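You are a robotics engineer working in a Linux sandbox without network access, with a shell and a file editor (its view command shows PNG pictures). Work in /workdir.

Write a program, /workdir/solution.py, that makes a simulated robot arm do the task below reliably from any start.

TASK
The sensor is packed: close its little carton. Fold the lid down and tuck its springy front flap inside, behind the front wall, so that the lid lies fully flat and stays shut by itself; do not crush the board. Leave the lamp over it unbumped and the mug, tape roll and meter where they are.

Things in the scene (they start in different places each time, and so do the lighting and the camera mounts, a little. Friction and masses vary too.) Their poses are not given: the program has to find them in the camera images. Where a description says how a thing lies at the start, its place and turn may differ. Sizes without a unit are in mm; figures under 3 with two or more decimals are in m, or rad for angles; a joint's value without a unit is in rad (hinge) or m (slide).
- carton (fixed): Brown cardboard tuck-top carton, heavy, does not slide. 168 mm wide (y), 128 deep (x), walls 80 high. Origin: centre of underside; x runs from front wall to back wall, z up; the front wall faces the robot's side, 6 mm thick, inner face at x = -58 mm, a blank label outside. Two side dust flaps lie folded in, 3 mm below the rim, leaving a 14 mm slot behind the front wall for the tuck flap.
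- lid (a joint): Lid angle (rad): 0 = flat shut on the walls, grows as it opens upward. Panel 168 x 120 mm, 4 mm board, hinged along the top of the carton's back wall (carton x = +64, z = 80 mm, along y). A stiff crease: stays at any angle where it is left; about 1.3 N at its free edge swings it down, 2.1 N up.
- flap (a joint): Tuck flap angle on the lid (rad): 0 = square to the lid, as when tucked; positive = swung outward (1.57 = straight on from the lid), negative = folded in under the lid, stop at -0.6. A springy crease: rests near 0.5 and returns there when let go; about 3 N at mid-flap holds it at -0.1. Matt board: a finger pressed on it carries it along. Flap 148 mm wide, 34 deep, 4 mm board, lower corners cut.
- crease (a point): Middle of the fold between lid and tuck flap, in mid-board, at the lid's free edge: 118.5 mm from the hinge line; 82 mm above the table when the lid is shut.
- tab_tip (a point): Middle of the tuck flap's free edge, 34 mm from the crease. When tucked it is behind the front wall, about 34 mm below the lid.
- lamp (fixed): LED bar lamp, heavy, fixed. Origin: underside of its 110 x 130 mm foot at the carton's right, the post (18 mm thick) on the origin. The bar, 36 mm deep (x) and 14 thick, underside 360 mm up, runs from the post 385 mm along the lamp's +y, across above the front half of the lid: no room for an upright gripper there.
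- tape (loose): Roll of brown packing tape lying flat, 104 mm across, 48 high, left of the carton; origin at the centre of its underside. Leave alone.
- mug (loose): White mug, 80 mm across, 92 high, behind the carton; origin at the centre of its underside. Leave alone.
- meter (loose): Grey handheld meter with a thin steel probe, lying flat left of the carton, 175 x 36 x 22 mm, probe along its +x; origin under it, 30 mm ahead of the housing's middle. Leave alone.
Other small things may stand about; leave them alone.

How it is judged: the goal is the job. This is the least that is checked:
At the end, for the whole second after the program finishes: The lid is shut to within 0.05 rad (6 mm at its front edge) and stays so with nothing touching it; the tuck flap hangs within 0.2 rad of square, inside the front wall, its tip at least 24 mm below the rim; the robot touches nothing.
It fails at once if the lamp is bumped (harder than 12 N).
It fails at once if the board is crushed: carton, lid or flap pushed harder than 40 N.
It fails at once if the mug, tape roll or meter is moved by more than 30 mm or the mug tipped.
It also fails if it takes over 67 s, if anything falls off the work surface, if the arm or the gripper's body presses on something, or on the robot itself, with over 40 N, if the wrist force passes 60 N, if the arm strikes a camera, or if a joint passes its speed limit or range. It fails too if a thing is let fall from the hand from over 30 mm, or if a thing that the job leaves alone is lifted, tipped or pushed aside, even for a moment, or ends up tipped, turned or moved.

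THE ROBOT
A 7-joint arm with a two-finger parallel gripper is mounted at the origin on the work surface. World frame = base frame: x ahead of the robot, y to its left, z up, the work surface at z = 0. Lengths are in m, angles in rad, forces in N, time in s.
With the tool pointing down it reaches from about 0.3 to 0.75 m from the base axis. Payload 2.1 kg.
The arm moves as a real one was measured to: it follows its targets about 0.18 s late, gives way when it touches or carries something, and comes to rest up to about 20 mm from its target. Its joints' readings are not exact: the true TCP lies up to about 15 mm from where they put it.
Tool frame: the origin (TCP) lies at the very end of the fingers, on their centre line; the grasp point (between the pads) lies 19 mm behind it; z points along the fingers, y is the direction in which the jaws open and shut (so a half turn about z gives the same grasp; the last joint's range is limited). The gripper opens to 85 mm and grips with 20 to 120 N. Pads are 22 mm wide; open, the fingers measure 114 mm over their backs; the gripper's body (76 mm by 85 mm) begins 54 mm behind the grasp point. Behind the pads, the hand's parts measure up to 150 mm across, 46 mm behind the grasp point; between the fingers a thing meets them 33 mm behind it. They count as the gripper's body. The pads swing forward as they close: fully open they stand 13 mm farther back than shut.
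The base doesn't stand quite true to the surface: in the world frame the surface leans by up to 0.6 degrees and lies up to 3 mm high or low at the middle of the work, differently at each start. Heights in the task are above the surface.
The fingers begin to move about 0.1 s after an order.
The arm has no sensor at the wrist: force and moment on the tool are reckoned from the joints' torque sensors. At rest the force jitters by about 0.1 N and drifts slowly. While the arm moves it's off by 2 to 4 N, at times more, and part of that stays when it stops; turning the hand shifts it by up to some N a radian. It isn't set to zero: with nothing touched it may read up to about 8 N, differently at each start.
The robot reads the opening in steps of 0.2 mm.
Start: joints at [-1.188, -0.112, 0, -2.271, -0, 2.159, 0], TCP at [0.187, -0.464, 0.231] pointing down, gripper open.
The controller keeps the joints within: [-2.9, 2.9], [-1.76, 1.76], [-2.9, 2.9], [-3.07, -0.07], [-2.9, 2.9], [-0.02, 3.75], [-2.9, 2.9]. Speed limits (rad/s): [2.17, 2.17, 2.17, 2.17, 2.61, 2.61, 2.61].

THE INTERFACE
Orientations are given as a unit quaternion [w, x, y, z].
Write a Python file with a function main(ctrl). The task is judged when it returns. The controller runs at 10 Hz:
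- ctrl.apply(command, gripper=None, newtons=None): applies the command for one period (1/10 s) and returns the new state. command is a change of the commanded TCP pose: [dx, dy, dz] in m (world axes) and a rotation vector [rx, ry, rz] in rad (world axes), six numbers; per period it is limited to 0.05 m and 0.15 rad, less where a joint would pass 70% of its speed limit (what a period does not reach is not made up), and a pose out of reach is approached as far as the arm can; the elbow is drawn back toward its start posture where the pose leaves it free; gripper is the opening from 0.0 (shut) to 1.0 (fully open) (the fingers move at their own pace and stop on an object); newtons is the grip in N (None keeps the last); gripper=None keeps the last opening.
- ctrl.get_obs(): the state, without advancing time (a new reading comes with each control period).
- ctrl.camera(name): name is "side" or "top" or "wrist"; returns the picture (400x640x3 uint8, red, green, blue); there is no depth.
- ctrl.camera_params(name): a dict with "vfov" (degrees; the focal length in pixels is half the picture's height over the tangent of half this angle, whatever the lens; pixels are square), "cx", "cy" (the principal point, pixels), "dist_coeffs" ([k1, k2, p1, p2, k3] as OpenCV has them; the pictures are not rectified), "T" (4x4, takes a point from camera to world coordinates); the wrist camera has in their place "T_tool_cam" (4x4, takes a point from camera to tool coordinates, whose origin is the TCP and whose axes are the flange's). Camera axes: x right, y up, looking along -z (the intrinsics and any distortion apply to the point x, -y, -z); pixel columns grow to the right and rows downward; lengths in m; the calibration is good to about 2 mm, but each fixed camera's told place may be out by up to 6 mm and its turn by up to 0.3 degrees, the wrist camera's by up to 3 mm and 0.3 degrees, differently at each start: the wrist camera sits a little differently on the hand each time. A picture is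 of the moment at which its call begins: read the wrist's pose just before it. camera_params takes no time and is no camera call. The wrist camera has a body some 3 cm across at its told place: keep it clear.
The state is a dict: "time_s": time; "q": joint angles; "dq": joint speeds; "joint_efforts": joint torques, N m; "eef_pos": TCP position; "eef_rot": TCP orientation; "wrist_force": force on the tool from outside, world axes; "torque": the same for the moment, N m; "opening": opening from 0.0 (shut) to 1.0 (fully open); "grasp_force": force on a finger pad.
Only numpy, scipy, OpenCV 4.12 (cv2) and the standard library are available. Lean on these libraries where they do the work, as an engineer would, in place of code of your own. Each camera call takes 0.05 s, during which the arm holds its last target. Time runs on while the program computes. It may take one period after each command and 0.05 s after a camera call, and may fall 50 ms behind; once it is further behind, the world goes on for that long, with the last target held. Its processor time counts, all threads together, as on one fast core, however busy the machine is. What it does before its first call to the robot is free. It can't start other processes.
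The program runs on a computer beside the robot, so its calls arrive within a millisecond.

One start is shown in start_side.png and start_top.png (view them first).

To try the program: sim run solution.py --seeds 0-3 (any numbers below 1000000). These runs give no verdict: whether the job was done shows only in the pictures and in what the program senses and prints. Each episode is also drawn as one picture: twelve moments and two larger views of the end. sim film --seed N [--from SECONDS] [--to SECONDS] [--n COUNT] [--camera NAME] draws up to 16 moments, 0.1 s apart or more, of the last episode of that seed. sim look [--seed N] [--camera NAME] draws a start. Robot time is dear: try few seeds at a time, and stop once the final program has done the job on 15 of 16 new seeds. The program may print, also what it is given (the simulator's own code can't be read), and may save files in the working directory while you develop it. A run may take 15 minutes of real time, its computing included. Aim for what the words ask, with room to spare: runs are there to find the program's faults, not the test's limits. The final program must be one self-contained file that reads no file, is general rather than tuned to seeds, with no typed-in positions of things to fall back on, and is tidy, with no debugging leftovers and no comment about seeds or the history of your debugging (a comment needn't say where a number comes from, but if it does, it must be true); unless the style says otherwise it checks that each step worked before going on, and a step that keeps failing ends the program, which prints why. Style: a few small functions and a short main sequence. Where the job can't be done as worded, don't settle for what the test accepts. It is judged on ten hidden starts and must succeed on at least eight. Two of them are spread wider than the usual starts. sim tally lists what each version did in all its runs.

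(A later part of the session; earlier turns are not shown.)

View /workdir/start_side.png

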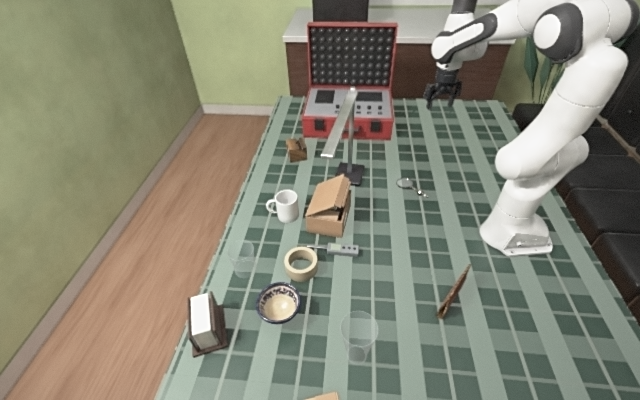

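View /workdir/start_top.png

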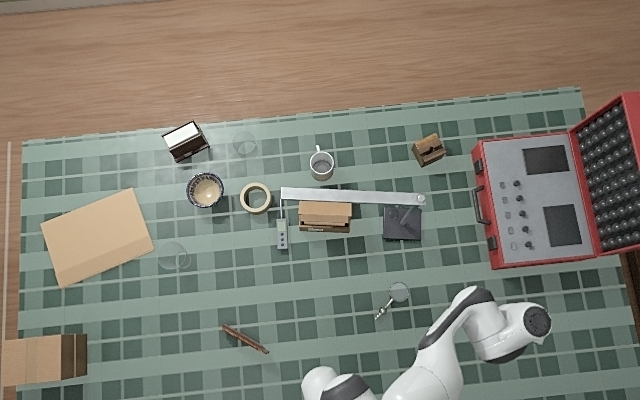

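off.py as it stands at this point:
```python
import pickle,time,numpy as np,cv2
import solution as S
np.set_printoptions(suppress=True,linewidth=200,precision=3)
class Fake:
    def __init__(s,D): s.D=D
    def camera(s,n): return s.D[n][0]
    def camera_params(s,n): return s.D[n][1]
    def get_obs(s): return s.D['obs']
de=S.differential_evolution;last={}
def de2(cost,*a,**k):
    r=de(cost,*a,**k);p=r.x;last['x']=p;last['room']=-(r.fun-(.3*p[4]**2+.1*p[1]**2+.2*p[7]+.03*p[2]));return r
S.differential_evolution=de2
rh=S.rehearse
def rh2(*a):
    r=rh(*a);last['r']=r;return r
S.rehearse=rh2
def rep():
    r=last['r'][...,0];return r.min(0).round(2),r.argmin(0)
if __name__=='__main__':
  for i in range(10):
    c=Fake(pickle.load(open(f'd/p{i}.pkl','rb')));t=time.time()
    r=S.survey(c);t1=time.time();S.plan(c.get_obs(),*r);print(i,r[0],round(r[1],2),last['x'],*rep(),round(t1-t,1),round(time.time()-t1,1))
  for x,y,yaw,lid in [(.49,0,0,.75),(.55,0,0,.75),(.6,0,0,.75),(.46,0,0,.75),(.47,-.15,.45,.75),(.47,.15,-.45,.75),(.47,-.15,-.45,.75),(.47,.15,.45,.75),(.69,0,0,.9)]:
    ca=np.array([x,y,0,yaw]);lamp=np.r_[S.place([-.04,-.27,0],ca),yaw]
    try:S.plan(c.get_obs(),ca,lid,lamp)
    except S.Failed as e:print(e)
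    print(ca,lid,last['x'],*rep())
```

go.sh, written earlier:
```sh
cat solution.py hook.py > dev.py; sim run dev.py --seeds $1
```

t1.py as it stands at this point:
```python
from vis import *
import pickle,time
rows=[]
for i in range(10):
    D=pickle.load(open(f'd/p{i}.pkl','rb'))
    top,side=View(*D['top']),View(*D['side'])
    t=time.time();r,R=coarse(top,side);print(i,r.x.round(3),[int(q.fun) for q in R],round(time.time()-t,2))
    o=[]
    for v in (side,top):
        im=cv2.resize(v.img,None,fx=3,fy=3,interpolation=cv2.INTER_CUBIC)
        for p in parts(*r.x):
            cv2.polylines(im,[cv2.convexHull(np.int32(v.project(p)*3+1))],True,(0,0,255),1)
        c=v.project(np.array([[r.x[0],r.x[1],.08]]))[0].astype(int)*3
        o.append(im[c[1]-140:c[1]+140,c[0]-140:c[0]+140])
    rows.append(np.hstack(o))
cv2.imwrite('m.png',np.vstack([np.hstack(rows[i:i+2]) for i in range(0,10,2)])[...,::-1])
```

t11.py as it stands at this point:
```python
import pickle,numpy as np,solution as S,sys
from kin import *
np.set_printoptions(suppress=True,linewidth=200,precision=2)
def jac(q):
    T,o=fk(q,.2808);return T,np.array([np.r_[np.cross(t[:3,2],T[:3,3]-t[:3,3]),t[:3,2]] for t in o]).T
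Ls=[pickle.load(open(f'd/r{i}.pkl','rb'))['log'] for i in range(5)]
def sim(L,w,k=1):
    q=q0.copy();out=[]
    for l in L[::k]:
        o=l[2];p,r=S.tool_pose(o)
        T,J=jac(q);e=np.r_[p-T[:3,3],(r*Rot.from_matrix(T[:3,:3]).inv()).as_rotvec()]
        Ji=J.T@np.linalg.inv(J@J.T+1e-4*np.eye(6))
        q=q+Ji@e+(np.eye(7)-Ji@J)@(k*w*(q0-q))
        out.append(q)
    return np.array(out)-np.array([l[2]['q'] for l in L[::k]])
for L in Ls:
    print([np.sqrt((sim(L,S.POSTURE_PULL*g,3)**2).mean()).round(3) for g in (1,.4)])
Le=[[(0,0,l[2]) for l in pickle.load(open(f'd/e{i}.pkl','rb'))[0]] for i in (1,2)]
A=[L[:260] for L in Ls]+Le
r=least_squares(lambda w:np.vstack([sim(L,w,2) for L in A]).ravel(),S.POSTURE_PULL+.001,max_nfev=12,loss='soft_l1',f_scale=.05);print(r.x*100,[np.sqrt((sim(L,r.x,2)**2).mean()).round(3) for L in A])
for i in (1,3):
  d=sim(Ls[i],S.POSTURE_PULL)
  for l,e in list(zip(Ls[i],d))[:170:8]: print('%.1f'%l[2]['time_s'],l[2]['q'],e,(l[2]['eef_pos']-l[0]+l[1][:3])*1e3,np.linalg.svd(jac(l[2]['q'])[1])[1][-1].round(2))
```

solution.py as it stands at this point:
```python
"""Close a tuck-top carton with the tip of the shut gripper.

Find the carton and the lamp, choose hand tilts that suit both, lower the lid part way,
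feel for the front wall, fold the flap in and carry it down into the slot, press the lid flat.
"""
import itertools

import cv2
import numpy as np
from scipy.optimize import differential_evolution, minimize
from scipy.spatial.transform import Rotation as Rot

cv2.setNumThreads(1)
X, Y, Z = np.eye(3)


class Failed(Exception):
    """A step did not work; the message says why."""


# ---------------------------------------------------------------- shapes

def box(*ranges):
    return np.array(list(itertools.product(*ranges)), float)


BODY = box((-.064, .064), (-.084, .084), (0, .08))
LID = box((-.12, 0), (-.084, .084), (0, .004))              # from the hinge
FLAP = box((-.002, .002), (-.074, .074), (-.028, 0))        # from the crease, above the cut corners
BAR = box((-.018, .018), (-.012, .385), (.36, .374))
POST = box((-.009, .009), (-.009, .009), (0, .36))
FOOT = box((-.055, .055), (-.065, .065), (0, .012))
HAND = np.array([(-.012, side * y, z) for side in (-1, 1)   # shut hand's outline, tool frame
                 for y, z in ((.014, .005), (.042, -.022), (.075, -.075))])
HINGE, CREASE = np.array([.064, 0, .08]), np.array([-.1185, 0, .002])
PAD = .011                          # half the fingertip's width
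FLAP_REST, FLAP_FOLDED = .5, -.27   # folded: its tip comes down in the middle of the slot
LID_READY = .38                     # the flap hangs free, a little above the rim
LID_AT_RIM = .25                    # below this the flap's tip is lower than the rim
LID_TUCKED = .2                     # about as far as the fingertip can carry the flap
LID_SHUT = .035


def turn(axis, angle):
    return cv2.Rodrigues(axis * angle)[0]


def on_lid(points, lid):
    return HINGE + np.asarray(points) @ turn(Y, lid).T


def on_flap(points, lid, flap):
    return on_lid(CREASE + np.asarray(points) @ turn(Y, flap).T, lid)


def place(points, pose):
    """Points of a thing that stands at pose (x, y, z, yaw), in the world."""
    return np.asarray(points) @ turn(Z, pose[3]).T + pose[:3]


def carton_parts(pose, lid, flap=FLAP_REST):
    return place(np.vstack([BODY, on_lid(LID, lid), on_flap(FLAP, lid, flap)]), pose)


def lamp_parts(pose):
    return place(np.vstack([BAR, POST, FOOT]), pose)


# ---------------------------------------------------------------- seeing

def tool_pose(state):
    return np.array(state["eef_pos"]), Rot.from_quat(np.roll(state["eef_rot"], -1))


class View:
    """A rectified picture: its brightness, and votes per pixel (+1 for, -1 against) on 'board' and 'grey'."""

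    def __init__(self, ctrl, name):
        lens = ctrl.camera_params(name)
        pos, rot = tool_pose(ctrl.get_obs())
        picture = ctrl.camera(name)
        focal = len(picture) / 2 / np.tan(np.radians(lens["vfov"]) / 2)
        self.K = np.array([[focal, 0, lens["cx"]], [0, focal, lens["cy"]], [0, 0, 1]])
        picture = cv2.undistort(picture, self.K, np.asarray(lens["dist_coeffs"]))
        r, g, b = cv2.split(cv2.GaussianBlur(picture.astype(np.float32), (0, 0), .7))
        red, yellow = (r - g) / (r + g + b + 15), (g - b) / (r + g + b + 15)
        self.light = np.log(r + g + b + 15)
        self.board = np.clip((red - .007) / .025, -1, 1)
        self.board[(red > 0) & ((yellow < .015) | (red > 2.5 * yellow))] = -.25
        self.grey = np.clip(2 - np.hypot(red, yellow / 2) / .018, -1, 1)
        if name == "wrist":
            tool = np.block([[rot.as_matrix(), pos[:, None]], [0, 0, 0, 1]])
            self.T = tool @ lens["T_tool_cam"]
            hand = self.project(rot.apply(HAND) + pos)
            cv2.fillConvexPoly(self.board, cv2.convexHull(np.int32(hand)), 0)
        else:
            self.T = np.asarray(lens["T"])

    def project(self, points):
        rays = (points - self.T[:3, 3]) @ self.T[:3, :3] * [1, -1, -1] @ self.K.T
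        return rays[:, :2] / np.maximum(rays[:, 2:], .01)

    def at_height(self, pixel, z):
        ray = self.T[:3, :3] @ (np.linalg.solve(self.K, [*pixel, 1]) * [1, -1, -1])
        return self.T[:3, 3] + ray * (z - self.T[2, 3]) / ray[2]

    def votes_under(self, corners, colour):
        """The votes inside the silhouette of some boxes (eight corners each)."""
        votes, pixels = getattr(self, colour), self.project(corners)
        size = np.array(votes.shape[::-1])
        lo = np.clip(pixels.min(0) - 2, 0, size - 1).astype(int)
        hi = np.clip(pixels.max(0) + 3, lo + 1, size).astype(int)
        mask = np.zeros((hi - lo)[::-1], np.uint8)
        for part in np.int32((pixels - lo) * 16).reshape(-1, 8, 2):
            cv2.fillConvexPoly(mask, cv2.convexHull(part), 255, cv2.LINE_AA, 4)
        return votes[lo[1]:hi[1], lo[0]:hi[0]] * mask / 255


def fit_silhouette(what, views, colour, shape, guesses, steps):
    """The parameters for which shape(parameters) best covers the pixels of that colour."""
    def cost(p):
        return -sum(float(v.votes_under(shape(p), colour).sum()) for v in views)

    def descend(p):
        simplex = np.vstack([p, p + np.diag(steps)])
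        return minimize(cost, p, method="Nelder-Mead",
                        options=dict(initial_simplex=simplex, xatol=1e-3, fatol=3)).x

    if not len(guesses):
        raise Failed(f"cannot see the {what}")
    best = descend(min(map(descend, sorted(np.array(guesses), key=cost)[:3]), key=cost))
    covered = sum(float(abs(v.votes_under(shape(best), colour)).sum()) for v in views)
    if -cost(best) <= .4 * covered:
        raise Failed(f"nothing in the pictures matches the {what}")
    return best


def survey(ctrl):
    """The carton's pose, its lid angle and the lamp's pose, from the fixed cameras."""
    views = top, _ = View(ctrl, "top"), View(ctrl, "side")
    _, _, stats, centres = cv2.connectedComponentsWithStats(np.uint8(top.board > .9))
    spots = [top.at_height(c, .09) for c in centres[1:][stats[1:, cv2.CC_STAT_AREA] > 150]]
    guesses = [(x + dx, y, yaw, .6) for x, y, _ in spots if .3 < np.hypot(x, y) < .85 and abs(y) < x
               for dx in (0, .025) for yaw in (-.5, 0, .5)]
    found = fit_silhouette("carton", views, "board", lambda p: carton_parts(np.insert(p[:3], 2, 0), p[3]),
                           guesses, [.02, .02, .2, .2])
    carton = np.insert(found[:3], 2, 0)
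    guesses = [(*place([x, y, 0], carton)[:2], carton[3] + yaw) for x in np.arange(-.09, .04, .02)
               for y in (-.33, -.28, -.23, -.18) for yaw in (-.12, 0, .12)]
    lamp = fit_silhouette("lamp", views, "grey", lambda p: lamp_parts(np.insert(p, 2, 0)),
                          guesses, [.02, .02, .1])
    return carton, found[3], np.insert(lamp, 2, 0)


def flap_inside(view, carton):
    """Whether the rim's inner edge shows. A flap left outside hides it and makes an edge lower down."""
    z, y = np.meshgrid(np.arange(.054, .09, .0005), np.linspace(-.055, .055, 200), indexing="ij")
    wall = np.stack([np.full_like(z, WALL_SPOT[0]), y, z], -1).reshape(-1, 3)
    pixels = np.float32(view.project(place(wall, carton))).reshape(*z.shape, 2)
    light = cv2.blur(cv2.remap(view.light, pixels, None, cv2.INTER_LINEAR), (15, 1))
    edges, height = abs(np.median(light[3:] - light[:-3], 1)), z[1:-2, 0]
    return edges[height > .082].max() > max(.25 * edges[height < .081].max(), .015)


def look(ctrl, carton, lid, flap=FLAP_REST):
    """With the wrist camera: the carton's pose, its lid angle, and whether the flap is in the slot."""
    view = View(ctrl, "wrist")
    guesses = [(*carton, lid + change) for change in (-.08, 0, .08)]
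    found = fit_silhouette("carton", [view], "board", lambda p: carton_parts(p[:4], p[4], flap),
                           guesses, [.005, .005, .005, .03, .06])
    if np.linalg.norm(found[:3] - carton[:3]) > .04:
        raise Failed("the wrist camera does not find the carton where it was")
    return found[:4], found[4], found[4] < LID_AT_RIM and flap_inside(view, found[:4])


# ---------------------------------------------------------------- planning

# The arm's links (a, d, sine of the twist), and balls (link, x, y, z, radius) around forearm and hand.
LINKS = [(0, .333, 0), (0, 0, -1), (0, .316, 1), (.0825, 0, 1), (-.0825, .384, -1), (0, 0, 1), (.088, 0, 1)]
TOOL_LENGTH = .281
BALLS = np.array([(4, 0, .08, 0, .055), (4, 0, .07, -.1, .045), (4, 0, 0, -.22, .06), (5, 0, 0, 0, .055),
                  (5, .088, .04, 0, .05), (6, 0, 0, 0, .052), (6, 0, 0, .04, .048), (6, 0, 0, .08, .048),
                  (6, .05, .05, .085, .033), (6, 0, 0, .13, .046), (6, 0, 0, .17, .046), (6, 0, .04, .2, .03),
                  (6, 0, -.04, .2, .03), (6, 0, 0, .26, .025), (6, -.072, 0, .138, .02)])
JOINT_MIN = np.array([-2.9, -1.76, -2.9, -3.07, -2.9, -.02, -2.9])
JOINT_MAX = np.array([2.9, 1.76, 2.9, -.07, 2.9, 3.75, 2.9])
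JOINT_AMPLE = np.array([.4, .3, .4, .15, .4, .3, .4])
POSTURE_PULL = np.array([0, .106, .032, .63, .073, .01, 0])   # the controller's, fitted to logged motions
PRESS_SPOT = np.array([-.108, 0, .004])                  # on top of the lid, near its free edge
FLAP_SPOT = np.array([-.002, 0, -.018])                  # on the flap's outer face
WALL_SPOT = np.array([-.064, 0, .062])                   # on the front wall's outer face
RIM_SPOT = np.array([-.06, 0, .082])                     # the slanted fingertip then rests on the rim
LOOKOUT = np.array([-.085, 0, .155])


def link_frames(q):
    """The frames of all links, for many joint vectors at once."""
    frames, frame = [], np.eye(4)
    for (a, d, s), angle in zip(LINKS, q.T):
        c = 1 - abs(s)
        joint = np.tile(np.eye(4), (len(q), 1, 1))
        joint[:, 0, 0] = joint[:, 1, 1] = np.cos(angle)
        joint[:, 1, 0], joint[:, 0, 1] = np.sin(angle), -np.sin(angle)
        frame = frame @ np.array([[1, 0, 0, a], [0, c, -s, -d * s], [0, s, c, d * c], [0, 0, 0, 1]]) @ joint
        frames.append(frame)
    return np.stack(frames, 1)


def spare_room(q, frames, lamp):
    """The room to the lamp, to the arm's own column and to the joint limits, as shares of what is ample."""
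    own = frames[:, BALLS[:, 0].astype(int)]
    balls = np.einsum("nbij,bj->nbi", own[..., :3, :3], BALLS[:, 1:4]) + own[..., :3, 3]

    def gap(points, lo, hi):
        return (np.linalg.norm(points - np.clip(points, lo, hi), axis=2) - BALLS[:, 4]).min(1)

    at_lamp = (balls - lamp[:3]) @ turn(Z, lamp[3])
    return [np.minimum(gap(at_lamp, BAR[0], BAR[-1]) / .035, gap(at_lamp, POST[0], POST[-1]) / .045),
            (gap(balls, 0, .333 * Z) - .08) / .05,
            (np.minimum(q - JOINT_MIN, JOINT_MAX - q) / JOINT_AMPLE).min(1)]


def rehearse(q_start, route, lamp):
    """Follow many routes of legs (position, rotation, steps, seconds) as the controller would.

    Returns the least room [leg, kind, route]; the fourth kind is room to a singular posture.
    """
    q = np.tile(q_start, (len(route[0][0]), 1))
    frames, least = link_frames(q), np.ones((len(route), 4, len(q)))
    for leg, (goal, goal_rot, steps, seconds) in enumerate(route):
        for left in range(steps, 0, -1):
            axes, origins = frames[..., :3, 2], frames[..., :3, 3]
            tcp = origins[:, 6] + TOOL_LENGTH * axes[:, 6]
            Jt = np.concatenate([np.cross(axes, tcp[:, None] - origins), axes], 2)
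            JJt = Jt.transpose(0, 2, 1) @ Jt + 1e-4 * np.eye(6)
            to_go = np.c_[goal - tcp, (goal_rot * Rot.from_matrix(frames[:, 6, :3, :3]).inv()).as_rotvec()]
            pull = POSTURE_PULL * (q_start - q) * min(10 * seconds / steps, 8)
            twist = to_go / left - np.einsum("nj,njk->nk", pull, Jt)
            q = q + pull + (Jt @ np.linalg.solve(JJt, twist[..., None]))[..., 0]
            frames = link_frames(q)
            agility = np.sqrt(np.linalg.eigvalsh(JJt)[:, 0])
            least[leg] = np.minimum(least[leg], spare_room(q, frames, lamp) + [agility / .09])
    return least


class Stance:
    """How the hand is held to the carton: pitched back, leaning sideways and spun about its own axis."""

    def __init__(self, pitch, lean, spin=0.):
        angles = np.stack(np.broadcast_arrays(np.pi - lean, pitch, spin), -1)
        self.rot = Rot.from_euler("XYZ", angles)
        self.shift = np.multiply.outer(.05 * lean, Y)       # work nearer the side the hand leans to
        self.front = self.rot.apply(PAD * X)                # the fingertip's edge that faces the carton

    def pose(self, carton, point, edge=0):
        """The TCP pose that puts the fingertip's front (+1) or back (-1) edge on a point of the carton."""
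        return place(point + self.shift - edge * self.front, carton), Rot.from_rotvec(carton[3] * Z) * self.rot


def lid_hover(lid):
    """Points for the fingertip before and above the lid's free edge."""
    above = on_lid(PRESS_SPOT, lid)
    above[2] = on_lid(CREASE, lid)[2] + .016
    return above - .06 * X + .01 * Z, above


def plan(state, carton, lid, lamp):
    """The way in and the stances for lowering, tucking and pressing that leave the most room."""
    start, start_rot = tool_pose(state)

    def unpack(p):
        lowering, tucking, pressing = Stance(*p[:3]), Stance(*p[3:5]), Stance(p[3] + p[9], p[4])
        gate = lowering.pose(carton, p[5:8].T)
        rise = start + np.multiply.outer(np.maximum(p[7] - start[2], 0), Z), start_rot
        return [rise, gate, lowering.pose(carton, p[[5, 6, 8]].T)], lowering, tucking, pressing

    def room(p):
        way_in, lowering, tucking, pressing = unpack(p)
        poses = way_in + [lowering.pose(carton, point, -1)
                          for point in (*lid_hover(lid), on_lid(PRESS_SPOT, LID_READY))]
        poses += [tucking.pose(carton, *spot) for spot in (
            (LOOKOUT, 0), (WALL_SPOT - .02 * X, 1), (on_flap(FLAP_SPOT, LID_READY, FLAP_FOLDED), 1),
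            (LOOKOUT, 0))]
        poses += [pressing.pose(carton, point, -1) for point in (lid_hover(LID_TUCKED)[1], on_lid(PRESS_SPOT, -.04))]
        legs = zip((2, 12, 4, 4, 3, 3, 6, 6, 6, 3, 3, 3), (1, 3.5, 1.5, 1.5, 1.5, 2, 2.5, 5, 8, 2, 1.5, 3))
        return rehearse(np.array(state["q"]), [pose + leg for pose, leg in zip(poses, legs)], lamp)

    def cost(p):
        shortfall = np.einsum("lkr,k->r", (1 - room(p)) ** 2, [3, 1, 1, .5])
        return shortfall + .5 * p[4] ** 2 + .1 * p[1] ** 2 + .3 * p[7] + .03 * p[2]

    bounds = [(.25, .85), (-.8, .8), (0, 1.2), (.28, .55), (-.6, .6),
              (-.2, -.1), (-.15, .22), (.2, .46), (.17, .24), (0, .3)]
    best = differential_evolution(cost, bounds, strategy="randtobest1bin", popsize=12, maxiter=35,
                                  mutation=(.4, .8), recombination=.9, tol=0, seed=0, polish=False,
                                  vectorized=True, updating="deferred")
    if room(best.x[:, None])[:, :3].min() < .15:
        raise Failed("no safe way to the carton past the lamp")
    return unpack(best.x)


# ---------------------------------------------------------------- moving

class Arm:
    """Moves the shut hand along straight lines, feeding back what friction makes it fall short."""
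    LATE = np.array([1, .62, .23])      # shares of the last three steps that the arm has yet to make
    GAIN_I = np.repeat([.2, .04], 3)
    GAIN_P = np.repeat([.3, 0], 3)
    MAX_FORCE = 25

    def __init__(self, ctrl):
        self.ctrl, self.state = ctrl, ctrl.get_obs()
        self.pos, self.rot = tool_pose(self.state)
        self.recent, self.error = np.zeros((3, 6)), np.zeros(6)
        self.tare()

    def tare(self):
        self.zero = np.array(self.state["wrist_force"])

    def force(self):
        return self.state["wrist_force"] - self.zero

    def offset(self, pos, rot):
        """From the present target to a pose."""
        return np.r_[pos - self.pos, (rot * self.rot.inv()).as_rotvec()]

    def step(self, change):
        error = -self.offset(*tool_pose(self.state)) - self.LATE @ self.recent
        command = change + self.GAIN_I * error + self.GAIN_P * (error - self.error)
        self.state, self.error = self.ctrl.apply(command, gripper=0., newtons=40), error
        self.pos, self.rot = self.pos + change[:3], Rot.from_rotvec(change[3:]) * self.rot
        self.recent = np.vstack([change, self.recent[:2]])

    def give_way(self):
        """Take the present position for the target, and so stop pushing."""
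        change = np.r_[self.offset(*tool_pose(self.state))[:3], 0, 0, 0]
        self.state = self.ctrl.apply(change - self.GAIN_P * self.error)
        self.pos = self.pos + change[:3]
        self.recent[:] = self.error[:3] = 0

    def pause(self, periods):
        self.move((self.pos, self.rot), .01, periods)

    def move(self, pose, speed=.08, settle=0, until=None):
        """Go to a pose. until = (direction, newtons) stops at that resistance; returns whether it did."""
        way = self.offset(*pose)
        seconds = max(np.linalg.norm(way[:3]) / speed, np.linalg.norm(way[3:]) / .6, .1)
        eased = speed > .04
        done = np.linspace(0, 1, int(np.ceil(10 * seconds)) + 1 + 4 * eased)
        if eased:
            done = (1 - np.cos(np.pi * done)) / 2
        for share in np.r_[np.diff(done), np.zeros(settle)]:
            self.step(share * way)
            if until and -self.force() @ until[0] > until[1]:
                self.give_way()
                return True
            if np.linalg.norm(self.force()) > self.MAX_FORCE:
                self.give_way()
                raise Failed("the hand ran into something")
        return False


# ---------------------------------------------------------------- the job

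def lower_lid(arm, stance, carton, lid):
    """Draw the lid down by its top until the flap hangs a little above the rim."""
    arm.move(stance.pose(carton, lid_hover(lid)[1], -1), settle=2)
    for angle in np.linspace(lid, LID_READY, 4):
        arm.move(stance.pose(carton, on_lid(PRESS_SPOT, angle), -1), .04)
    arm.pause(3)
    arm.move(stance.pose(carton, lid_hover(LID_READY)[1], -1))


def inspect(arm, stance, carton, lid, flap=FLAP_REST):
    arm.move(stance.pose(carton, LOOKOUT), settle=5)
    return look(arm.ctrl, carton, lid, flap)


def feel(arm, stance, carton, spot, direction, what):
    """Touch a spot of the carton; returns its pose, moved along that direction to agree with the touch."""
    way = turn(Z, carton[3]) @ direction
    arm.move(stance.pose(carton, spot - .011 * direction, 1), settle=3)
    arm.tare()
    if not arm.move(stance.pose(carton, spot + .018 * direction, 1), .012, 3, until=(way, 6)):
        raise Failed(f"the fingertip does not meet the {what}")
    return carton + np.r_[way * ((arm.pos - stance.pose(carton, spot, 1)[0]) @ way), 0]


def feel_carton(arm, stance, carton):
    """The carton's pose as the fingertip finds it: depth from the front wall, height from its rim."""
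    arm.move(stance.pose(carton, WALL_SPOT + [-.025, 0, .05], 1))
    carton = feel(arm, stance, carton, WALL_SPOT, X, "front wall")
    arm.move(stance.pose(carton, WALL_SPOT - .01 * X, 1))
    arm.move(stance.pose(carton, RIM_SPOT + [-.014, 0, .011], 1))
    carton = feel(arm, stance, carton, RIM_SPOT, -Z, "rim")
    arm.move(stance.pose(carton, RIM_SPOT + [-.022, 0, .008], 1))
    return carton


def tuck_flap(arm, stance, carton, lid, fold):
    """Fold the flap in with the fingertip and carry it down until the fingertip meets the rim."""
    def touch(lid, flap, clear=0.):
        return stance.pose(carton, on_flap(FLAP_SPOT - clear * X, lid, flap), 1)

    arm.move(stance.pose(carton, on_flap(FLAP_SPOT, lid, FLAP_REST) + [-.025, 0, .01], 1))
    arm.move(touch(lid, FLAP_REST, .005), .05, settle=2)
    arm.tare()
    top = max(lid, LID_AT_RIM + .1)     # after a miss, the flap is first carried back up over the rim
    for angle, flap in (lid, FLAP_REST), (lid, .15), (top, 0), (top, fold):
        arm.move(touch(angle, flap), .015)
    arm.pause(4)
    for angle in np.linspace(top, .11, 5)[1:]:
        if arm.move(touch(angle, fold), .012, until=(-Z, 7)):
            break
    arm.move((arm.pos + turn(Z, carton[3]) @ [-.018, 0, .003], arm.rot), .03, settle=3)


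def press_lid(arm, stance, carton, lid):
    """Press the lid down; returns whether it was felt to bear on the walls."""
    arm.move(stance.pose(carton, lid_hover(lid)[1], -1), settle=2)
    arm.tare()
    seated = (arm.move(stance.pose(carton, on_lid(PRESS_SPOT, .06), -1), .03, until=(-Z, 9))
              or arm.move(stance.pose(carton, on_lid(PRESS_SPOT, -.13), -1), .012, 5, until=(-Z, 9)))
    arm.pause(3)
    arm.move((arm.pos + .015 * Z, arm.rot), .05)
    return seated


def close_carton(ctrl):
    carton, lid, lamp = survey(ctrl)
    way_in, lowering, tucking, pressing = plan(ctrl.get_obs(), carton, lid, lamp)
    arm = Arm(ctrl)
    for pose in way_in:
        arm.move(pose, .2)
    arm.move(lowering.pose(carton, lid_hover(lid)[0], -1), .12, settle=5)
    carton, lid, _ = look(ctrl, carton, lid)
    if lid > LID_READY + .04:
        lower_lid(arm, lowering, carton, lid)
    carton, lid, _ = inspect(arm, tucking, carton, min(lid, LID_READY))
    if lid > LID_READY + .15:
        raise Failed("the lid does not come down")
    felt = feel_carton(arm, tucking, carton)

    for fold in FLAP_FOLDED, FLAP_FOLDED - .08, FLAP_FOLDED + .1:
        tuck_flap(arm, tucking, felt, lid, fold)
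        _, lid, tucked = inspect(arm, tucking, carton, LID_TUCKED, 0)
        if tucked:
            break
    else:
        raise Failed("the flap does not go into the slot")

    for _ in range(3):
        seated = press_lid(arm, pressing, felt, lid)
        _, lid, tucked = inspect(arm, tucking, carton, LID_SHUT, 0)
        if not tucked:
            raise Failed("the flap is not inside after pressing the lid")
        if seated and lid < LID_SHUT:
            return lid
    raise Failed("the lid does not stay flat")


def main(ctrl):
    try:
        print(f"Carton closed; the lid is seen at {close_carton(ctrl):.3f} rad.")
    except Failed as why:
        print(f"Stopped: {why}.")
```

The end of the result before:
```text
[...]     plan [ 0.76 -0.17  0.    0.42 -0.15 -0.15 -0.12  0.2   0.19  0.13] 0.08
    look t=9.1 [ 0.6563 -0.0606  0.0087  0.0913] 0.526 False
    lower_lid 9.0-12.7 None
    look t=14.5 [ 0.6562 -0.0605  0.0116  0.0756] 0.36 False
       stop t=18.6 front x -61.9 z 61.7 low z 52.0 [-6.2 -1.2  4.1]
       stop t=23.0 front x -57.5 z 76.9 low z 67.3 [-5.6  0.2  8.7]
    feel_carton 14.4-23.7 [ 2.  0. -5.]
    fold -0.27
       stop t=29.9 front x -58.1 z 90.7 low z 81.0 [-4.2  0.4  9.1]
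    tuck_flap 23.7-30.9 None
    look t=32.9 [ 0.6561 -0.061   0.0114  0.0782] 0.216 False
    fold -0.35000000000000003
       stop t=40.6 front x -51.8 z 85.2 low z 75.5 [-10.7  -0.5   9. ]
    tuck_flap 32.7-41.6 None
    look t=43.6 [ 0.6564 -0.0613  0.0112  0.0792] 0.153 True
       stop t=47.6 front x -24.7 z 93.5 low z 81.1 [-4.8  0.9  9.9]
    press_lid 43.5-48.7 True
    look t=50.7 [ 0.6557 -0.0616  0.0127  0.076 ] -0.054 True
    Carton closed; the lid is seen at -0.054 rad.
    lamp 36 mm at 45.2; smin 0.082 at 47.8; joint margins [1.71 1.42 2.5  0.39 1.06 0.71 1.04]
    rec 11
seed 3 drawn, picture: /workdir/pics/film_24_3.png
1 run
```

```bash
cd /workdir; python3 - <<'E'
s=open('solution.py').read()
def rep(a,b):
    global s
    assert a in s,a
    s=s.replace(a,b)
rep("LID_READY = .38                     #","LID_READY = .4                      #")
rep("if until and -self.force() @ until[0] > until[1]:","if until and self.blocked(*until):")
rep('''    def pause(self''','''    def blocked(self, direction, newtons):
        """Whether the hand is both pushed back and held back."""
        return -self.force() @ direction > newtons and self.error[:3] @ direction > .001

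    def pause(self''')
rep('''def inspect(arm, stance, carton, lid, flap=FLAP_REST):
''','''def inspect(arm, stance, carton, lid, flap=FLAP_REST):
    """Stand back from the carton and look at it."""
''')
a=s.index("def close_carton")
s=s[:a]+'''def make_ready(arm, lowering, tucking, carton, lid):
    """Bring the lid to where the flap can be tucked; returns the carton's pose and the lid angle."""
    for _ in range(2):
        arm.move(lowering.pose(carton, lid_hover(lid)[0], -1), .12, settle=5)
        carton, lid, _ = look(arm.ctrl, carton, lid)
        if lid > LID_READY + .04:
            lower_lid(arm, lowering, carton, lid)
        carton, lid, _ = inspect(arm, tucking, carton, min(lid, LID_READY))
        if lid < LID_READY + .13:
            return carton, lid
    raise Failed("the lid does not come down")


def tuck(arm, stance, seen, felt, lid):
    """Tuck the flap until it is seen in the slot; returns the lid angle."""
    for fold in FLAP_FOLDED, FLAP_FOLDED - .08, FLAP_FOLDED + .1:
        carry_flap(arm, stance, felt, lid, fold)
        _, lid, tucked = inspect(arm, stance, seen, LID_TUCKED, 0)
        if tucked:
            return lid
    raise Failed("the flap does not go into the slot")


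def shut(arm, pressing, looking, seen, felt, lid):
    """Press the lid until it is felt to seat and seen to stay flat."""
    for _ in range(3):
        seated = press_lid(arm, pressing, felt, lid)
        _, lid, tucked = inspect(arm, looking, seen, LID_SHUT, 0)
        if not tucked:
            raise Failed("the flap is not inside after pressing the lid")
        if seated and lid < LID_SHUT:
            return
    raise Failed("the lid does not stay flat")


def main(ctrl):
    try:
        carton, lid, lamp = survey(ctrl)
        way_in, lowering, tucking, pressing = plan(ctrl.get_obs(), carton, lid, lamp)
        arm = Arm(ctrl)
        for pose in way_in:
            arm.move(pose, .2)
        seen, lid = make_ready(arm, lowering, tucking, carton, lid)
        felt = feel_carton(arm, tucking, seen)
        lid = tuck(arm, tucking, seen, felt, lid)
        shut(arm, pressing, tucking, seen, felt, lid)
        print("Carton closed: flap inside, lid flat.")
    except Failed as why:
        print(f"Stopped: {why}.")
'''
rep("def tuck_flap","def carry_flap")
a=s.index("def plan(");b=s.index("# ---------------------------------------------------------------- moving")
s=s[:a]+'''def plan(state, carton, lid, lamp):
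    """The way in, and the stances for lowering, tucking and pressing, that leave the most room."""
    start, start_rot = tool_pose(state)
    bounds = [(.25, .85), (-.8, .8), (0, 1.2),          # lowering: pitch, lean, spin
              (.28, .55), (-.6, .6),                    # tucking: pitch, lean
              (-.2, -.1), (-.15, .22), (.2, .46),       # the gate: a point before the carton to arrive at
              (.17, .24),                               # the height to sink to from the gate
              (0, .3)]                                  # pressing: added pitch

    def unpack(p):
        lowering, tucking, pressing = Stance(*p[:3]), Stance(*p[3:5]), Stance(p[3] + p[9], p[4])
        rise = start + np.multiply.outer(np.maximum(p[7] - start[2], 0), Z), start_rot
        way_in = [rise, lowering.pose(carton, p[[5, 6, 7]].T), lowering.pose(carton, p[[5, 6, 8]].T)]
        return way_in, lowering, tucking, pressing

    def room(p):
        (rise, gate, sink), lowering, tucking, pressing = unpack(p)
        route = [(rise, 2, 1), (gate, 12, 3.5), (sink, 4, 1.5),
                 (lowering.pose(carton, lid_hover(lid)[0], -1), 4, 1.5),
                 (lowering.pose(carton, lid_hover(lid)[1], -1), 3, 1.5),
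                 (lowering.pose(carton, on_lid(PRESS_SPOT, LID_READY), -1), 3, 2),
                 (tucking.pose(carton, LOOKOUT), 6, 2.5),
                 (tucking.pose(carton, WALL_SPOT - .02 * X, 1), 6, 5),
                 (tucking.pose(carton, on_flap(FLAP_SPOT, LID_READY, FLAP_FOLDED), 1), 6, 8),
                 (tucking.pose(carton, LOOKOUT), 3, 2),
                 (pressing.pose(carton, lid_hover(LID_TUCKED)[1], -1), 3, 1.5),
                 (pressing.pose(carton, on_lid(PRESS_SPOT, -.04), -1), 3, 3)]
        return rehearse(np.array(state["q"]), route, lamp)

    def cost(p):
        """Lack of room, the lamp's above all; then a liking for little lean, little spin and a low gate."""
        shortfall = np.einsum("lkr,k->r", (1 - room(p)) ** 2, [3, 1, 1, .5])
        return shortfall + .5 * p[4] ** 2 + .1 * p[1] ** 2 + .03 * p[2] + .3 * p[7]

    best = differential_evolution(cost, bounds, strategy="randtobest1bin", popsize=12, maxiter=35,
                                  mutation=(.4, .8), recombination=.9, tol=0, seed=0, polish=False,
                                  vectorized=True, updating="deferred").x
    if room(best[:, None])[:, :3].min() < .15:
        raise Failed("no safe way to the carton past the lamp")
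    return unpack(best)


'''+s[b:]
rep("(position, rotation, steps, seconds)","(pose, steps, seconds)")
rep("for leg, (goal, goal_rot, steps, seconds) in","for leg, ((goal, goal_rot), steps, seconds) in")
open('solution.py','w').write(s)
E
sed -i 's/tuck_flap/carry_flap/g' hook.py tr.py t13.py
sed 's/    if -cost(best) <= .4/    print(what,round(-cost(best)\/covered,2),end=" ")\n&/' solution.py > s2.py
cat > t16.py <<'E'
import s2,pickle,glob
from off import Fake
for i in range(10): s2.survey(Fake(pickle.load(open(f'd/p{i}.pkl','rb'))));print()
for i in range(12):
    for (im,par,o),a,r in pickle.load(open(f'd/r{i}.pkl','rb'))['looks'][:3]: s2.look(Fake({'wrist':(im,par),'obs':o}),*a)
E
python3 t16.py; echo; for s in 101 102 103 104; do sh go.sh $s; done
```

```text
carton 0.83 lamp 0.83 
carton 0.7 lamp 0.79 
carton 0.77 lamp 0.81 
carton 0.77 lamp 0.74 
carton 0.9 lamp 0.82 
carton 0.71 lamp 0.86 
carton 0.71 lamp 0.79 
carton 0.77 lamp 0.91 
carton 0.71 lamp 0.83 
carton 0.83 lamp 0.79 
carton 0.9 carton 0.91 carton 0.94 carton 0.9 carton 0.95 carton 0.97 carton 0.96 carton 0.96 carton 0.95 carton 0.97 carton 0.97 carton 0.99 carton 0.92 carton 0.96 carton 0.99 carton 0.91 carton 0.93 carton 0.96 carton 0.98 carton 0.98 carton 0.99 carton 0.88 carton 0.89 carton 0.89 carton 0.88 carton 0.91 carton 0.94 carton 0.87 carton 0.87 carton 0.89 carton 0.92 carton 0.94 carton 0.96 carton 0.87 carton 0.87 carton 0.89 
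seed 101: stopped at 0.39 s: the program stopped with an error, or used up its computing time (0.39 s, 0.19 s of it while the program computed)
  peaks (forces smoothed over 0.04 s; joint_speed as a share of its limit): {'wrist_N': 0.1, 'joint_speed': 0.0}
  printed:
    Traceback (most recent call last):
      File "/workdir/dev.py", line 298, in cost
        shortfall = np.einsum("lkr,k->r", (1 - room(p)) ** 2, [3, 1, 1, .5])
                                               ~~~~^^^
      File "/workdir/dev.py", line 294, in room
        return rehearse(np.array(state["q"]), route, lamp)
      File "/workdir/dev.py", line 236, in rehearse
        to_go = np.c_[goal - tcp, (goal_rot * Rot.from_matrix(frames[:, 6, :3, :3]).inv()).as_rotvec()]
                      ~~~~~^~~~~
    ValueError: operands could not be broadcast together with shapes (120,3) (2,3) 
    
    The above exception was the direct cause of the following exception:
    
    Traceback (most recent call last):
      File "/workdir/dev.py", line 530, in main
        try:_main(_C(ctrl))
            ~~~~~^^^^^^^^^^
      File "/workdir/dev.py", line 479, in main
        way_in, lowering, tucking, pressing = plan(ctrl.get_obs(), carton, lid, lamp)
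                                              ~~~~^^^^^^^^^^^^^^^^^^^^^^^^^^^^^^^^^^^
      File "/workdir/dev.py", line 301, in plan
        best = differential_evolution(cost, bounds, strategy="randtobest1bin", popsize=12, maxiter=35,
               ~~~~~~~~~~~~~~~~~~~~~~^^^^^^^^^^^^^^^^^^^^^^^^^^^^^^^^^^^^^^^^^^^^^^^^^^^^^^^^^^^^^^^^^
      File "/workdir/dev.py", line 511, in differential_evolution
        r=_de(*a,**k);print('plan',r.x.round(2),round(r.fun,2));return r
    RuntimeError: The map-like callable must be of the form f(func, iterable), returning a sequence of numbers the same length as 'iterable'
    survey [ 0.593 -0.157  0.     0.032] 0.7 [ 0.584 -0.421  0.     0.06 ]
    rec 12
1 run
seed 102: stopped at 0.34 s: the program stopped with an error, or used up its computing time (0.34 s, 0.14 s of it while the program computed)
  peaks (forces smoothed over 0.04 s; joint_speed as a share of its limit): {'wrist_N': 0.05, 'joint_speed': 0.0}
  printed:
    Traceback (most recent call last):
      File "/workdir/dev.py", line 298, in cost
        shortfall = np.einsum("lkr,k->r", (1 - room(p)) ** 2, [3, 1, 1, .5])
                                               ~~~~^^^
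      File "/workdir/dev.py", line 294, in room
        return rehearse(np.array(state["q"]), route, lamp)
      File "/workdir/dev.py", line 236, in rehearse
        to_go = np.c_[goal - tcp, (goal_rot * Rot.from_matrix(frames[:, 6, :3, :3]).inv()).as_rotvec()]
                      ~~~~~^~~~~
    ValueError: operands could not be broadcast together with shapes (120,3) (2,3) 
    
    The above exception was the direct cause of the following exception:
    
    Traceback (most recent call last):
      File "/workdir/dev.py", line 530, in main
        try:_main(_C(ctrl))
            ~~~~~^^^^^^^^^^
      File "/workdir/dev.py", line 479, in main
        way_in, lowering, tucking, pressing = plan(ctrl.get_obs(), carton, lid, lamp)
                                              ~~~~^^^^^^^^^^^^^^^^^^^^^^^^^^^^^^^^^^^
      File "/workdir/dev.py", line 301, in plan
        best = differential_evolution(cost, bounds, strategy="randtobest1bin", popsize=12, maxiter=35,
               ~~~~~~~~~~~~~~~~~~~~~~^^^^^^^^^^^^^^^^^^^^^^^^^^^^^^^^^^^^^^^^^^^^^^^^^^^^^^^^^^^^^^^^^
      File "/workdir/dev.py", line 511, in differential_evolution
        r=_de(*a,**k);print('plan',r.x.round(2),round(r.fun,2));return r
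    RuntimeError: The map-like callable must be of the form f(func, iterable), returning a sequence of numbers the same length as 'iterable'
    survey [ 0.481  0.031  0.    -0.172] 0.74 [ 0.414 -0.228  0.    -0.178]
    rec 13
1 run
seed 103: stopped at 0.33 s: the program stopped with an error, or used up its computing time (0.33 s, 0.12 s of it while the program computed)
  peaks (forces smoothed over 0.04 s; joint_speed as a share of its limit): {'wrist_N': 0.07, 'joint_speed': 0.0}
  printed:
    Traceback (most recent call last):
      File "/workdir/dev.py", line 298, in cost
        shortfall = np.einsum("lkr,k->r", (1 - room(p)) ** 2, [3, 1, 1, .5])
                                               ~~~~^^^
      File "/workdir/dev.py", line 294, in room
        return rehearse(np.array(state["q"]), route, lamp)
      File "/workdir/dev.py", line 236, in rehearse
        to_go = np.c_[goal - tcp, (goal_rot * Rot.from_matrix(frames[:, 6, :3, :3]).inv()).as_rotvec()]
                      ~~~~~^~~~~
    ValueError: operands could not be broadcast together with shapes (120,3) (2,3) 
    
    The above exception was the direct cause of the following exception:
    
    Traceback (most recent call last):
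      File "/workdir/dev.py", line 530, in main
        try:_main(_C(ctrl))
            ~~~~~^^^^^^^^^^
      File "/workdir/dev.py", line 479, in main
        way_in, lowering, tucking, pressing = plan(ctrl.get_obs(), carton, lid, lamp)
                                              ~~~~^^^^^^^^^^^^^^^^^^^^^^^^^^^^^^^^^^^
      File "/workdir/dev.py", line 301, in plan
        best = differential_evolution(cost, bounds, strategy="randtobest1bin", popsize=12, maxiter=35,
               ~~~~~~~~~~~~~~~~~~~~~~^^^^^^^^^^^^^^^^^^^^^^^^^^^^^^^^^^^^^^^^^^^^^^^^^^^^^^^^^^^^^^^^^
      File "/workdir/dev.py", line 511, in differential_evolution
        r=_de(*a,**k);print('plan',r.x.round(2),round(r.fun,2));return r
    RuntimeError: The map-like callable must be of the form f(func, iterable), returning a sequence of numbers the same length as 'iterable'
    survey [ 0.503 -0.089  0.     0.322] 0.75 [ 0.568 -0.361  0.     0.318]
    rec 14
1 run
seed 104: stopped at 0.39 s: the program stopped with an error, or used up its computing time (0.39 s, 0.19 s of it while the program computed)
  peaks (forces smoothed over 0.04 s; joint_speed as a share of its limit): {'wrist_N': 0.04, 'joint_speed': 0.0}
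  printed:
    Traceback (most recent call last):
      File "/workdir/dev.py", line 298, in cost
        shortfall = np.einsum("lkr,k->r", (1 - room(p)) ** 2, [3, 1, 1, .5])
                                               ~~~~^^^
      File "/workdir/dev.py", line 294, in room
        return rehearse(np.array(state["q"]), route, lamp)
      File "/workdir/dev.py", line 236, in rehearse
        to_go = np.c_[goal - tcp, (goal_rot * Rot.from_matrix(frames[:, 6, :3, :3]).inv()).as_rotvec()]
                      ~~~~~^~~~~
    ValueError: operands could not be broadcast together with shapes (120,3) (2,3) 
    
    The above exception was the direct cause of the following exception:
    
    Traceback (most recent call last):
      File "/workdir/dev.py", line 530, in main
        try:_main(_C(ctrl))
            ~~~~~^^^^^^^^^^
      File "/workdir/dev.py", line 479, in main
        way_in, lowering, tucking, pressing = plan(ctrl.get_obs(), carton, lid, lamp)
                                              ~~~~^^^^^^^^^^^^^^^^^^^^^^^^^^^^^^^^^^^
      File "/workdir/dev.py", line 301, in plan
        best = differential_evolution(cost, bounds, strategy="randtobest1bin", popsize=12, maxiter=35,
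               ~~~~~~~~~~~~~~~~~~~~~~^^^^^^^^^^^^^^^^^^^^^^^^^^^^^^^^^^^^^^^^^^^^^^^^^^^^^^^^^^^^^^^^^
      File "/workdir/dev.py", line 511, in differential_evolution
        r=_de(*a,**k);print('plan',r.x.round(2),round(r.fun,2));return r
    RuntimeError: The map-like callable must be of the form f(func, iterable), returning a sequence of numbers the same length as 'iterable'
    survey [ 0.555  0.076  0.    -0.31 ] 0.62 [ 0.449 -0.166  0.    -0.321]
    rec 15
1 run
```

```bash
cd /workdir; sed -i 's/q = np.tile(q_start, (len(route\[0\]\[0\]), 1))/q = np.tile(q_start, (len(route[0][0][0]), 1))/' solution.py; OMP_NUM_THREADS=1 python3 off.py > off.txt && cut -c1-175 off.txt && for s in 101 102 103 104; do sh go.sh $s; done
```

```text
0 [ 0.512 -0.026  0.    -0.414] 0.59 [ 0.552  0.28   0.614  0.415  0.171 -0.104  0.079  0.274  0.234  0.178] [1.   1.   0.99 0.93] [4 0 1 7] 0.5 5.8
1 [0.536 0.092 0.    0.384] 0.69 [ 0.828 -0.153  0.002  0.476 -0.207 -0.2   -0.149  0.2    0.18   0.246] [1.   1.   1.   0.97] [ 0  0  0 10] 0.5 7.4
2 [ 0.582  0.037  0.    -0.345] 0.5 [ 0.429  0.207  0.673  0.363  0.036 -0.106 -0.015  0.202  0.238  0.201] [1.   1.   1.   0.95] [0 0 0 4] 0.5 7.2
3 [ 0.65  -0.061  0.     0.048] 0.59 [ 0.728 -0.175  0.009  0.413 -0.149 -0.143 -0.102  0.2    0.2    0.127] [0.99 1.   1.   0.94] [10  0  0 11] 0.5 7.4
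4 [ 0.625 -0.015  0.    -0.349] 0.63 [ 0.694  0.209  0.013  0.549  0.246 -0.101  0.095  0.23   0.172  0.074] [1.   1.   1.   0.92] [4 0 1 7] 0.5 7.1
5 [ 0.56   0.147  0.    -0.18 ] 0.51 [ 0.468  0.26   0.704  0.467  0.039 -0.166  0.026  0.307  0.239  0.164] [1.   1.   0.99 0.93] [4 0 1 4] 0.5 6.5
6 [ 0.501 -0.131  0.    -0.123] 0.67 [ 0.656 -0.276  0.     0.357 -0.286 -0.18  -0.142  0.201  0.214  0.253] [0.99 1.   1.   0.95] [11  0  0 10] 0.4 7.0
7 [ 0.52   0.101  0.    -0.222] 0.72 [ 0.849  0.145  0.162  0.502  0.25  -0.106  0.218  0.353  0.192  0.25 ] [0.99 1.   0.97 0.72] [9 0 3 6] 0.6 7.5
8 [0.489 0.062 0.    0.255] 0.74 [ 0.709 -0.316  0.003  0.414 -0.325 -0.109 -0.121  0.202  0.187  0.215] [1.   1.   1.   0.92] [11  0  0 10] 0.5 7.8
9 [0.637 0.04  0.    0.263] 0.68 [ 0.821 -0.092  0.005  0.55  -0.149 -0.114 -0.116  0.2    0.221  0.192] [1.   1.   1.   0.98] [ 0  0  0 10] 0.5 6.9
[0.49 0.   0.   0.  ] 0.75 [ 0.566  0.757  1.008  0.479  0.476 -0.1    0.133  0.364  0.239  0.234] [0.98 0.99 0.99 0.92] [4 7 1 7]
[0.55 0.   0.   0.  ] 0.75 [ 0.727 -0.711  1.169  0.472  0.514 -0.107  0.046  0.206  0.204  0.176] [0.96 1.   0.96 0.62] [6 0 1 6]
[0.6 0.  0.  0. ] 0.75 [ 0.844 -0.331  0.001  0.49  -0.29  -0.141 -0.142  0.2    0.187  0.286] [0.99 1.   1.   0.92] [ 8  0  0 10]
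[0.46 0.   0.   0.  ] 0.75 [ 0.529  0.79   1.085  0.448  0.599 -0.104  0.069  0.427  0.22   0.189] [0.91 0.89 0.91 1.  ] [9 7 6 0]
[ 0.47 -0.15  0.    0.45] 0.75 [ 0.844 -0.304  0.04   0.55  -0.598 -0.193 -0.126  0.203  0.172  0.214] [0.78 1.   1.   1.  ] [8 0 0 0]
[ 0.47  0.15  0.   -0.45] 0.75 [ 0.748  0.278  0.55   0.498  0.02  -0.114 -0.032  0.423  0.233  0.208] [1.   1.   0.98 0.92] [0 0 1 5]
[ 0.47 -0.15  0.   -0.45] 0.75 [ 0.673  0.554  0.755  0.495  0.342 -0.166  0.183  0.329  0.229  0.183] [1.   1.   0.99 0.9 ] [4 0 1 7]
[0.47 0.15 0.   0.45] 0.75 [ 0.767 -0.315  0.261  0.55  -0.428 -0.119 -0.133  0.202  0.173  0.273] [0.78 1.   0.99 1.  ] [8 0 3 0]
[0.69 0.   0.   0.  ] 0.9 [ 0.848 -0.273  0.298  0.434 -0.214 -0.123 -0.1    0.2    0.211  0.175] [0.99 1.   1.   0.93] [9 0 0 8]
seed 101: ran (41.72 s, 3.02 s of it while the program computed)
  peaks (forces smoothed over 0.04 s; joint_speed as a share of its limit): {'wrist_N': 14.26, 'joint_speed': 0.49}
  printed:
    survey [ 0.593 -0.157  0.     0.032] 0.7 [ 0.584 -0.421  0.     0.06 ]
    plan [ 0.82 -0.07  0.    0.54 -0.09 -0.15 -0.11  0.2   0.21  0.19] 0.06
    look t=8.8 [ 0.5989 -0.159   0.0092  0.1331] 0.554 False
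    lower_lid 8.7-12.4 None
    look t=14.3 [ 0.6011 -0.1591  0.0095  0.1047] 0.42 False
       stop t=18.2 front x -64.5 z 63.1 low z 51.2 [-7.8  1.   2.6]
       stop t=22.4 front x -60.5 z 79.8 low z 67.8 [-3.6 -0.4  7.7]
    feel_carton 14.2-23.1 [-0.5 -0.  -2.1]
       stop t=30.2 front x -52.6 z 86.5 low z 74.5 [-5.1 -0.6  8. ]
    carry_flap 23.1-31.2 None
    look t=33.2 [ 0.601  -0.1597  0.0098  0.1046] 0.175 True
       stop t=37.2 front x -27.4 z 95.4 low z 80.2 [-9.5  5.3 10.1]
    press_lid 33.1-38.3 True
    look t=40.3 [ 0.6013 -0.1598  0.0102  0.0997] -0.012 True
    Carton closed: flap inside, lid flat.
    lamp 36 mm at 38.6; smin 0.100 at 31.6; joint margins [1.71 1.46 2.62 0.39 1.03 0.86 0.75]
    rec 16
seed 101 drawn, picture: /workdir/pics/film_29_101.png
1 run
seed 102: ran (44.85 s, 3.65 s of it while the program computed)
  peaks (forces smoothed over 0.04 s; joint_speed as a share of its limit): {'wrist_N': 16.35, 'joint_speed': 0.44}
  printed:
    survey [ 0.481  0.031  0.    -0.172] 0.74 [ 0.414 -0.228  0.    -0.178]
    plan [ 0.6   0.42  0.61  0.41  0.27 -0.13  0.16  0.34  0.24  0.17] 0.18
    look t=12.3 [ 0.486   0.0307  0.0053 -0.1694] 0.668 False
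    lower_lid 12.1-16.3 None
    look t=18.3 [ 0.4865  0.0302  0.0063 -0.1577] 0.394 False
       stop t=22.5 front x -64.0 z 63.4 low z 53.2 [-7.2 -0.4  6.2]
       stop t=26.3 front x -59.3 z 81.8 low z 71.6 [-8.9 -1.1  7.9]
    feel_carton 18.2-27.1 [-0.1  0.  -0.1]
       stop t=33.7 front x -52.5 z 84.8 low z 74.5 [-12.2  -3.5   9.4]
    carry_flap 27.1-34.7 None
    look t=36.5 [ 0.4867  0.0302  0.0057 -0.1604] 0.181 True
       stop t=40.3 front x -25.2 z 93.4 low z 80.1 [-10.9  -3.8  12.3]
    press_lid 36.5-41.4 True
    look t=43.5 [ 0.4868  0.0304  0.0058 -0.1569] -0.01 True
    Carton closed: flap inside, lid flat.
    lamp 35 mm at 38.0; smin 0.084 at 13.5; joint margins [1.71 0.44 1.75 0.18 1.28 1.   0.8 ]
    rec 17
seed 102 drawn, picture: /workdir/pics/film_30_102.png
1 run
seed 103: ran (41.84 s, 2.84 s of it while the program computed)
  peaks (forces smoothed over 0.04 s; joint_speed as a share of its limit): {'wrist_N': 16.69, 'joint_speed': 0.4}
  printed:
    survey [ 0.503 -0.089  0.     0.322] 0.75 [ 0.568 -0.361  0.     0.318]
    plan [ 0.8  -0.01  0.    0.55 -0.18 -0.15 -0.09  0.2   0.22  0.21] 0.08
    look t=9.1 [ 0.5118 -0.1039  0.0055  0.3291] 0.653 False
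    lower_lid 9.0-13.1 None
    look t=14.9 [ 0.5108 -0.1045  0.0038  0.3281] 0.432 False
       stop t=18.9 front x -64.4 z 63.1 low z 50.7 [-7.6  1.2  5.2]
       stop t=22.7 front x -59.8 z 82.9 low z 70.4 [-9.4  5.2  8.6]
    feel_carton 14.8-23.4 [-0.6  0.   1.1]
       stop t=30.5 front x -52.1 z 86.3 low z 73.8 [-11.    5.6   9.6]
    carry_flap 23.4-31.5 None
    look t=33.4 [ 0.5111 -0.1047  0.0031  0.3306] 0.198 True
       stop t=37.4 front x -27.5 z 95.3 low z 79.3 [-7.5  6.  10.3]
    press_lid 33.3-38.5 True
    look t=40.4 [ 0.5113 -0.1051  0.0033  0.3226] 0.006 True
    Carton closed: flap inside, lid flat.
    lamp 28 mm at 30.1; smin 0.099 at 9.3; joint margins [1.71 1.33 2.48 0.23 1.1  1.05 0.6 ]
    rec 18
seed 103 drawn, picture: /workdir/pics/film_31_103.png
1 run
seed 104: ran (44.68 s, 3.38 s of it while the program computed)
  peaks (forces smoothed over 0.04 s; joint_speed as a share of its limit): {'wrist_N': 12.32, 'joint_speed': 0.42}
  printed:
    survey [ 0.555  0.076  0.    -0.31 ] 0.62 [ 0.449 -0.166  0.    -0.321]
    plan [ 0.56  0.28  0.65  0.5   0.07 -0.18  0.05  0.32  0.24  0.22] 0.13
    look t=11.0 [ 0.5695  0.0739  0.0105 -0.3006] 0.628 False
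    lower_lid 10.8-15.2 None
    look t=17.2 [ 0.5705  0.0747  0.0115 -0.3061] 0.41 False
       stop t=21.2 front x -65.1 z 63.5 low z 52.7 [-7.1 -1.2  4.4]
       stop t=25.4 front x -59.8 z 79.6 low z 68.6 [-3.4 -1.2  8.5]
    feel_carton 17.1-26.2 [-1.2  0.  -2.3]
       stop t=33.3 front x -52.7 z 85.3 low z 74.3 [-6.5 -4.4  8.5]
    carry_flap 26.2-34.3 None
    look t=36.3 [ 0.5702  0.0748  0.0118 -0.3082] 0.181 True
       stop t=40.2 front x -26.8 z 94.9 low z 80.1 [-9.6 -4.9 11.1]
    press_lid 36.2-41.3 True
    look t=43.3 [ 0.5705  0.0748  0.0115 -0.3064] 0.005 True
    Carton closed: flap inside, lid flat.
    lamp 32 mm at 13.0; smin 0.077 at 10.6; joint margins [1.71 0.58 1.87 0.24 1.09 0.9  0.71]
    rec 19
seed 104 drawn, picture: /workdir/pics/film_32_104.png
1 run
```

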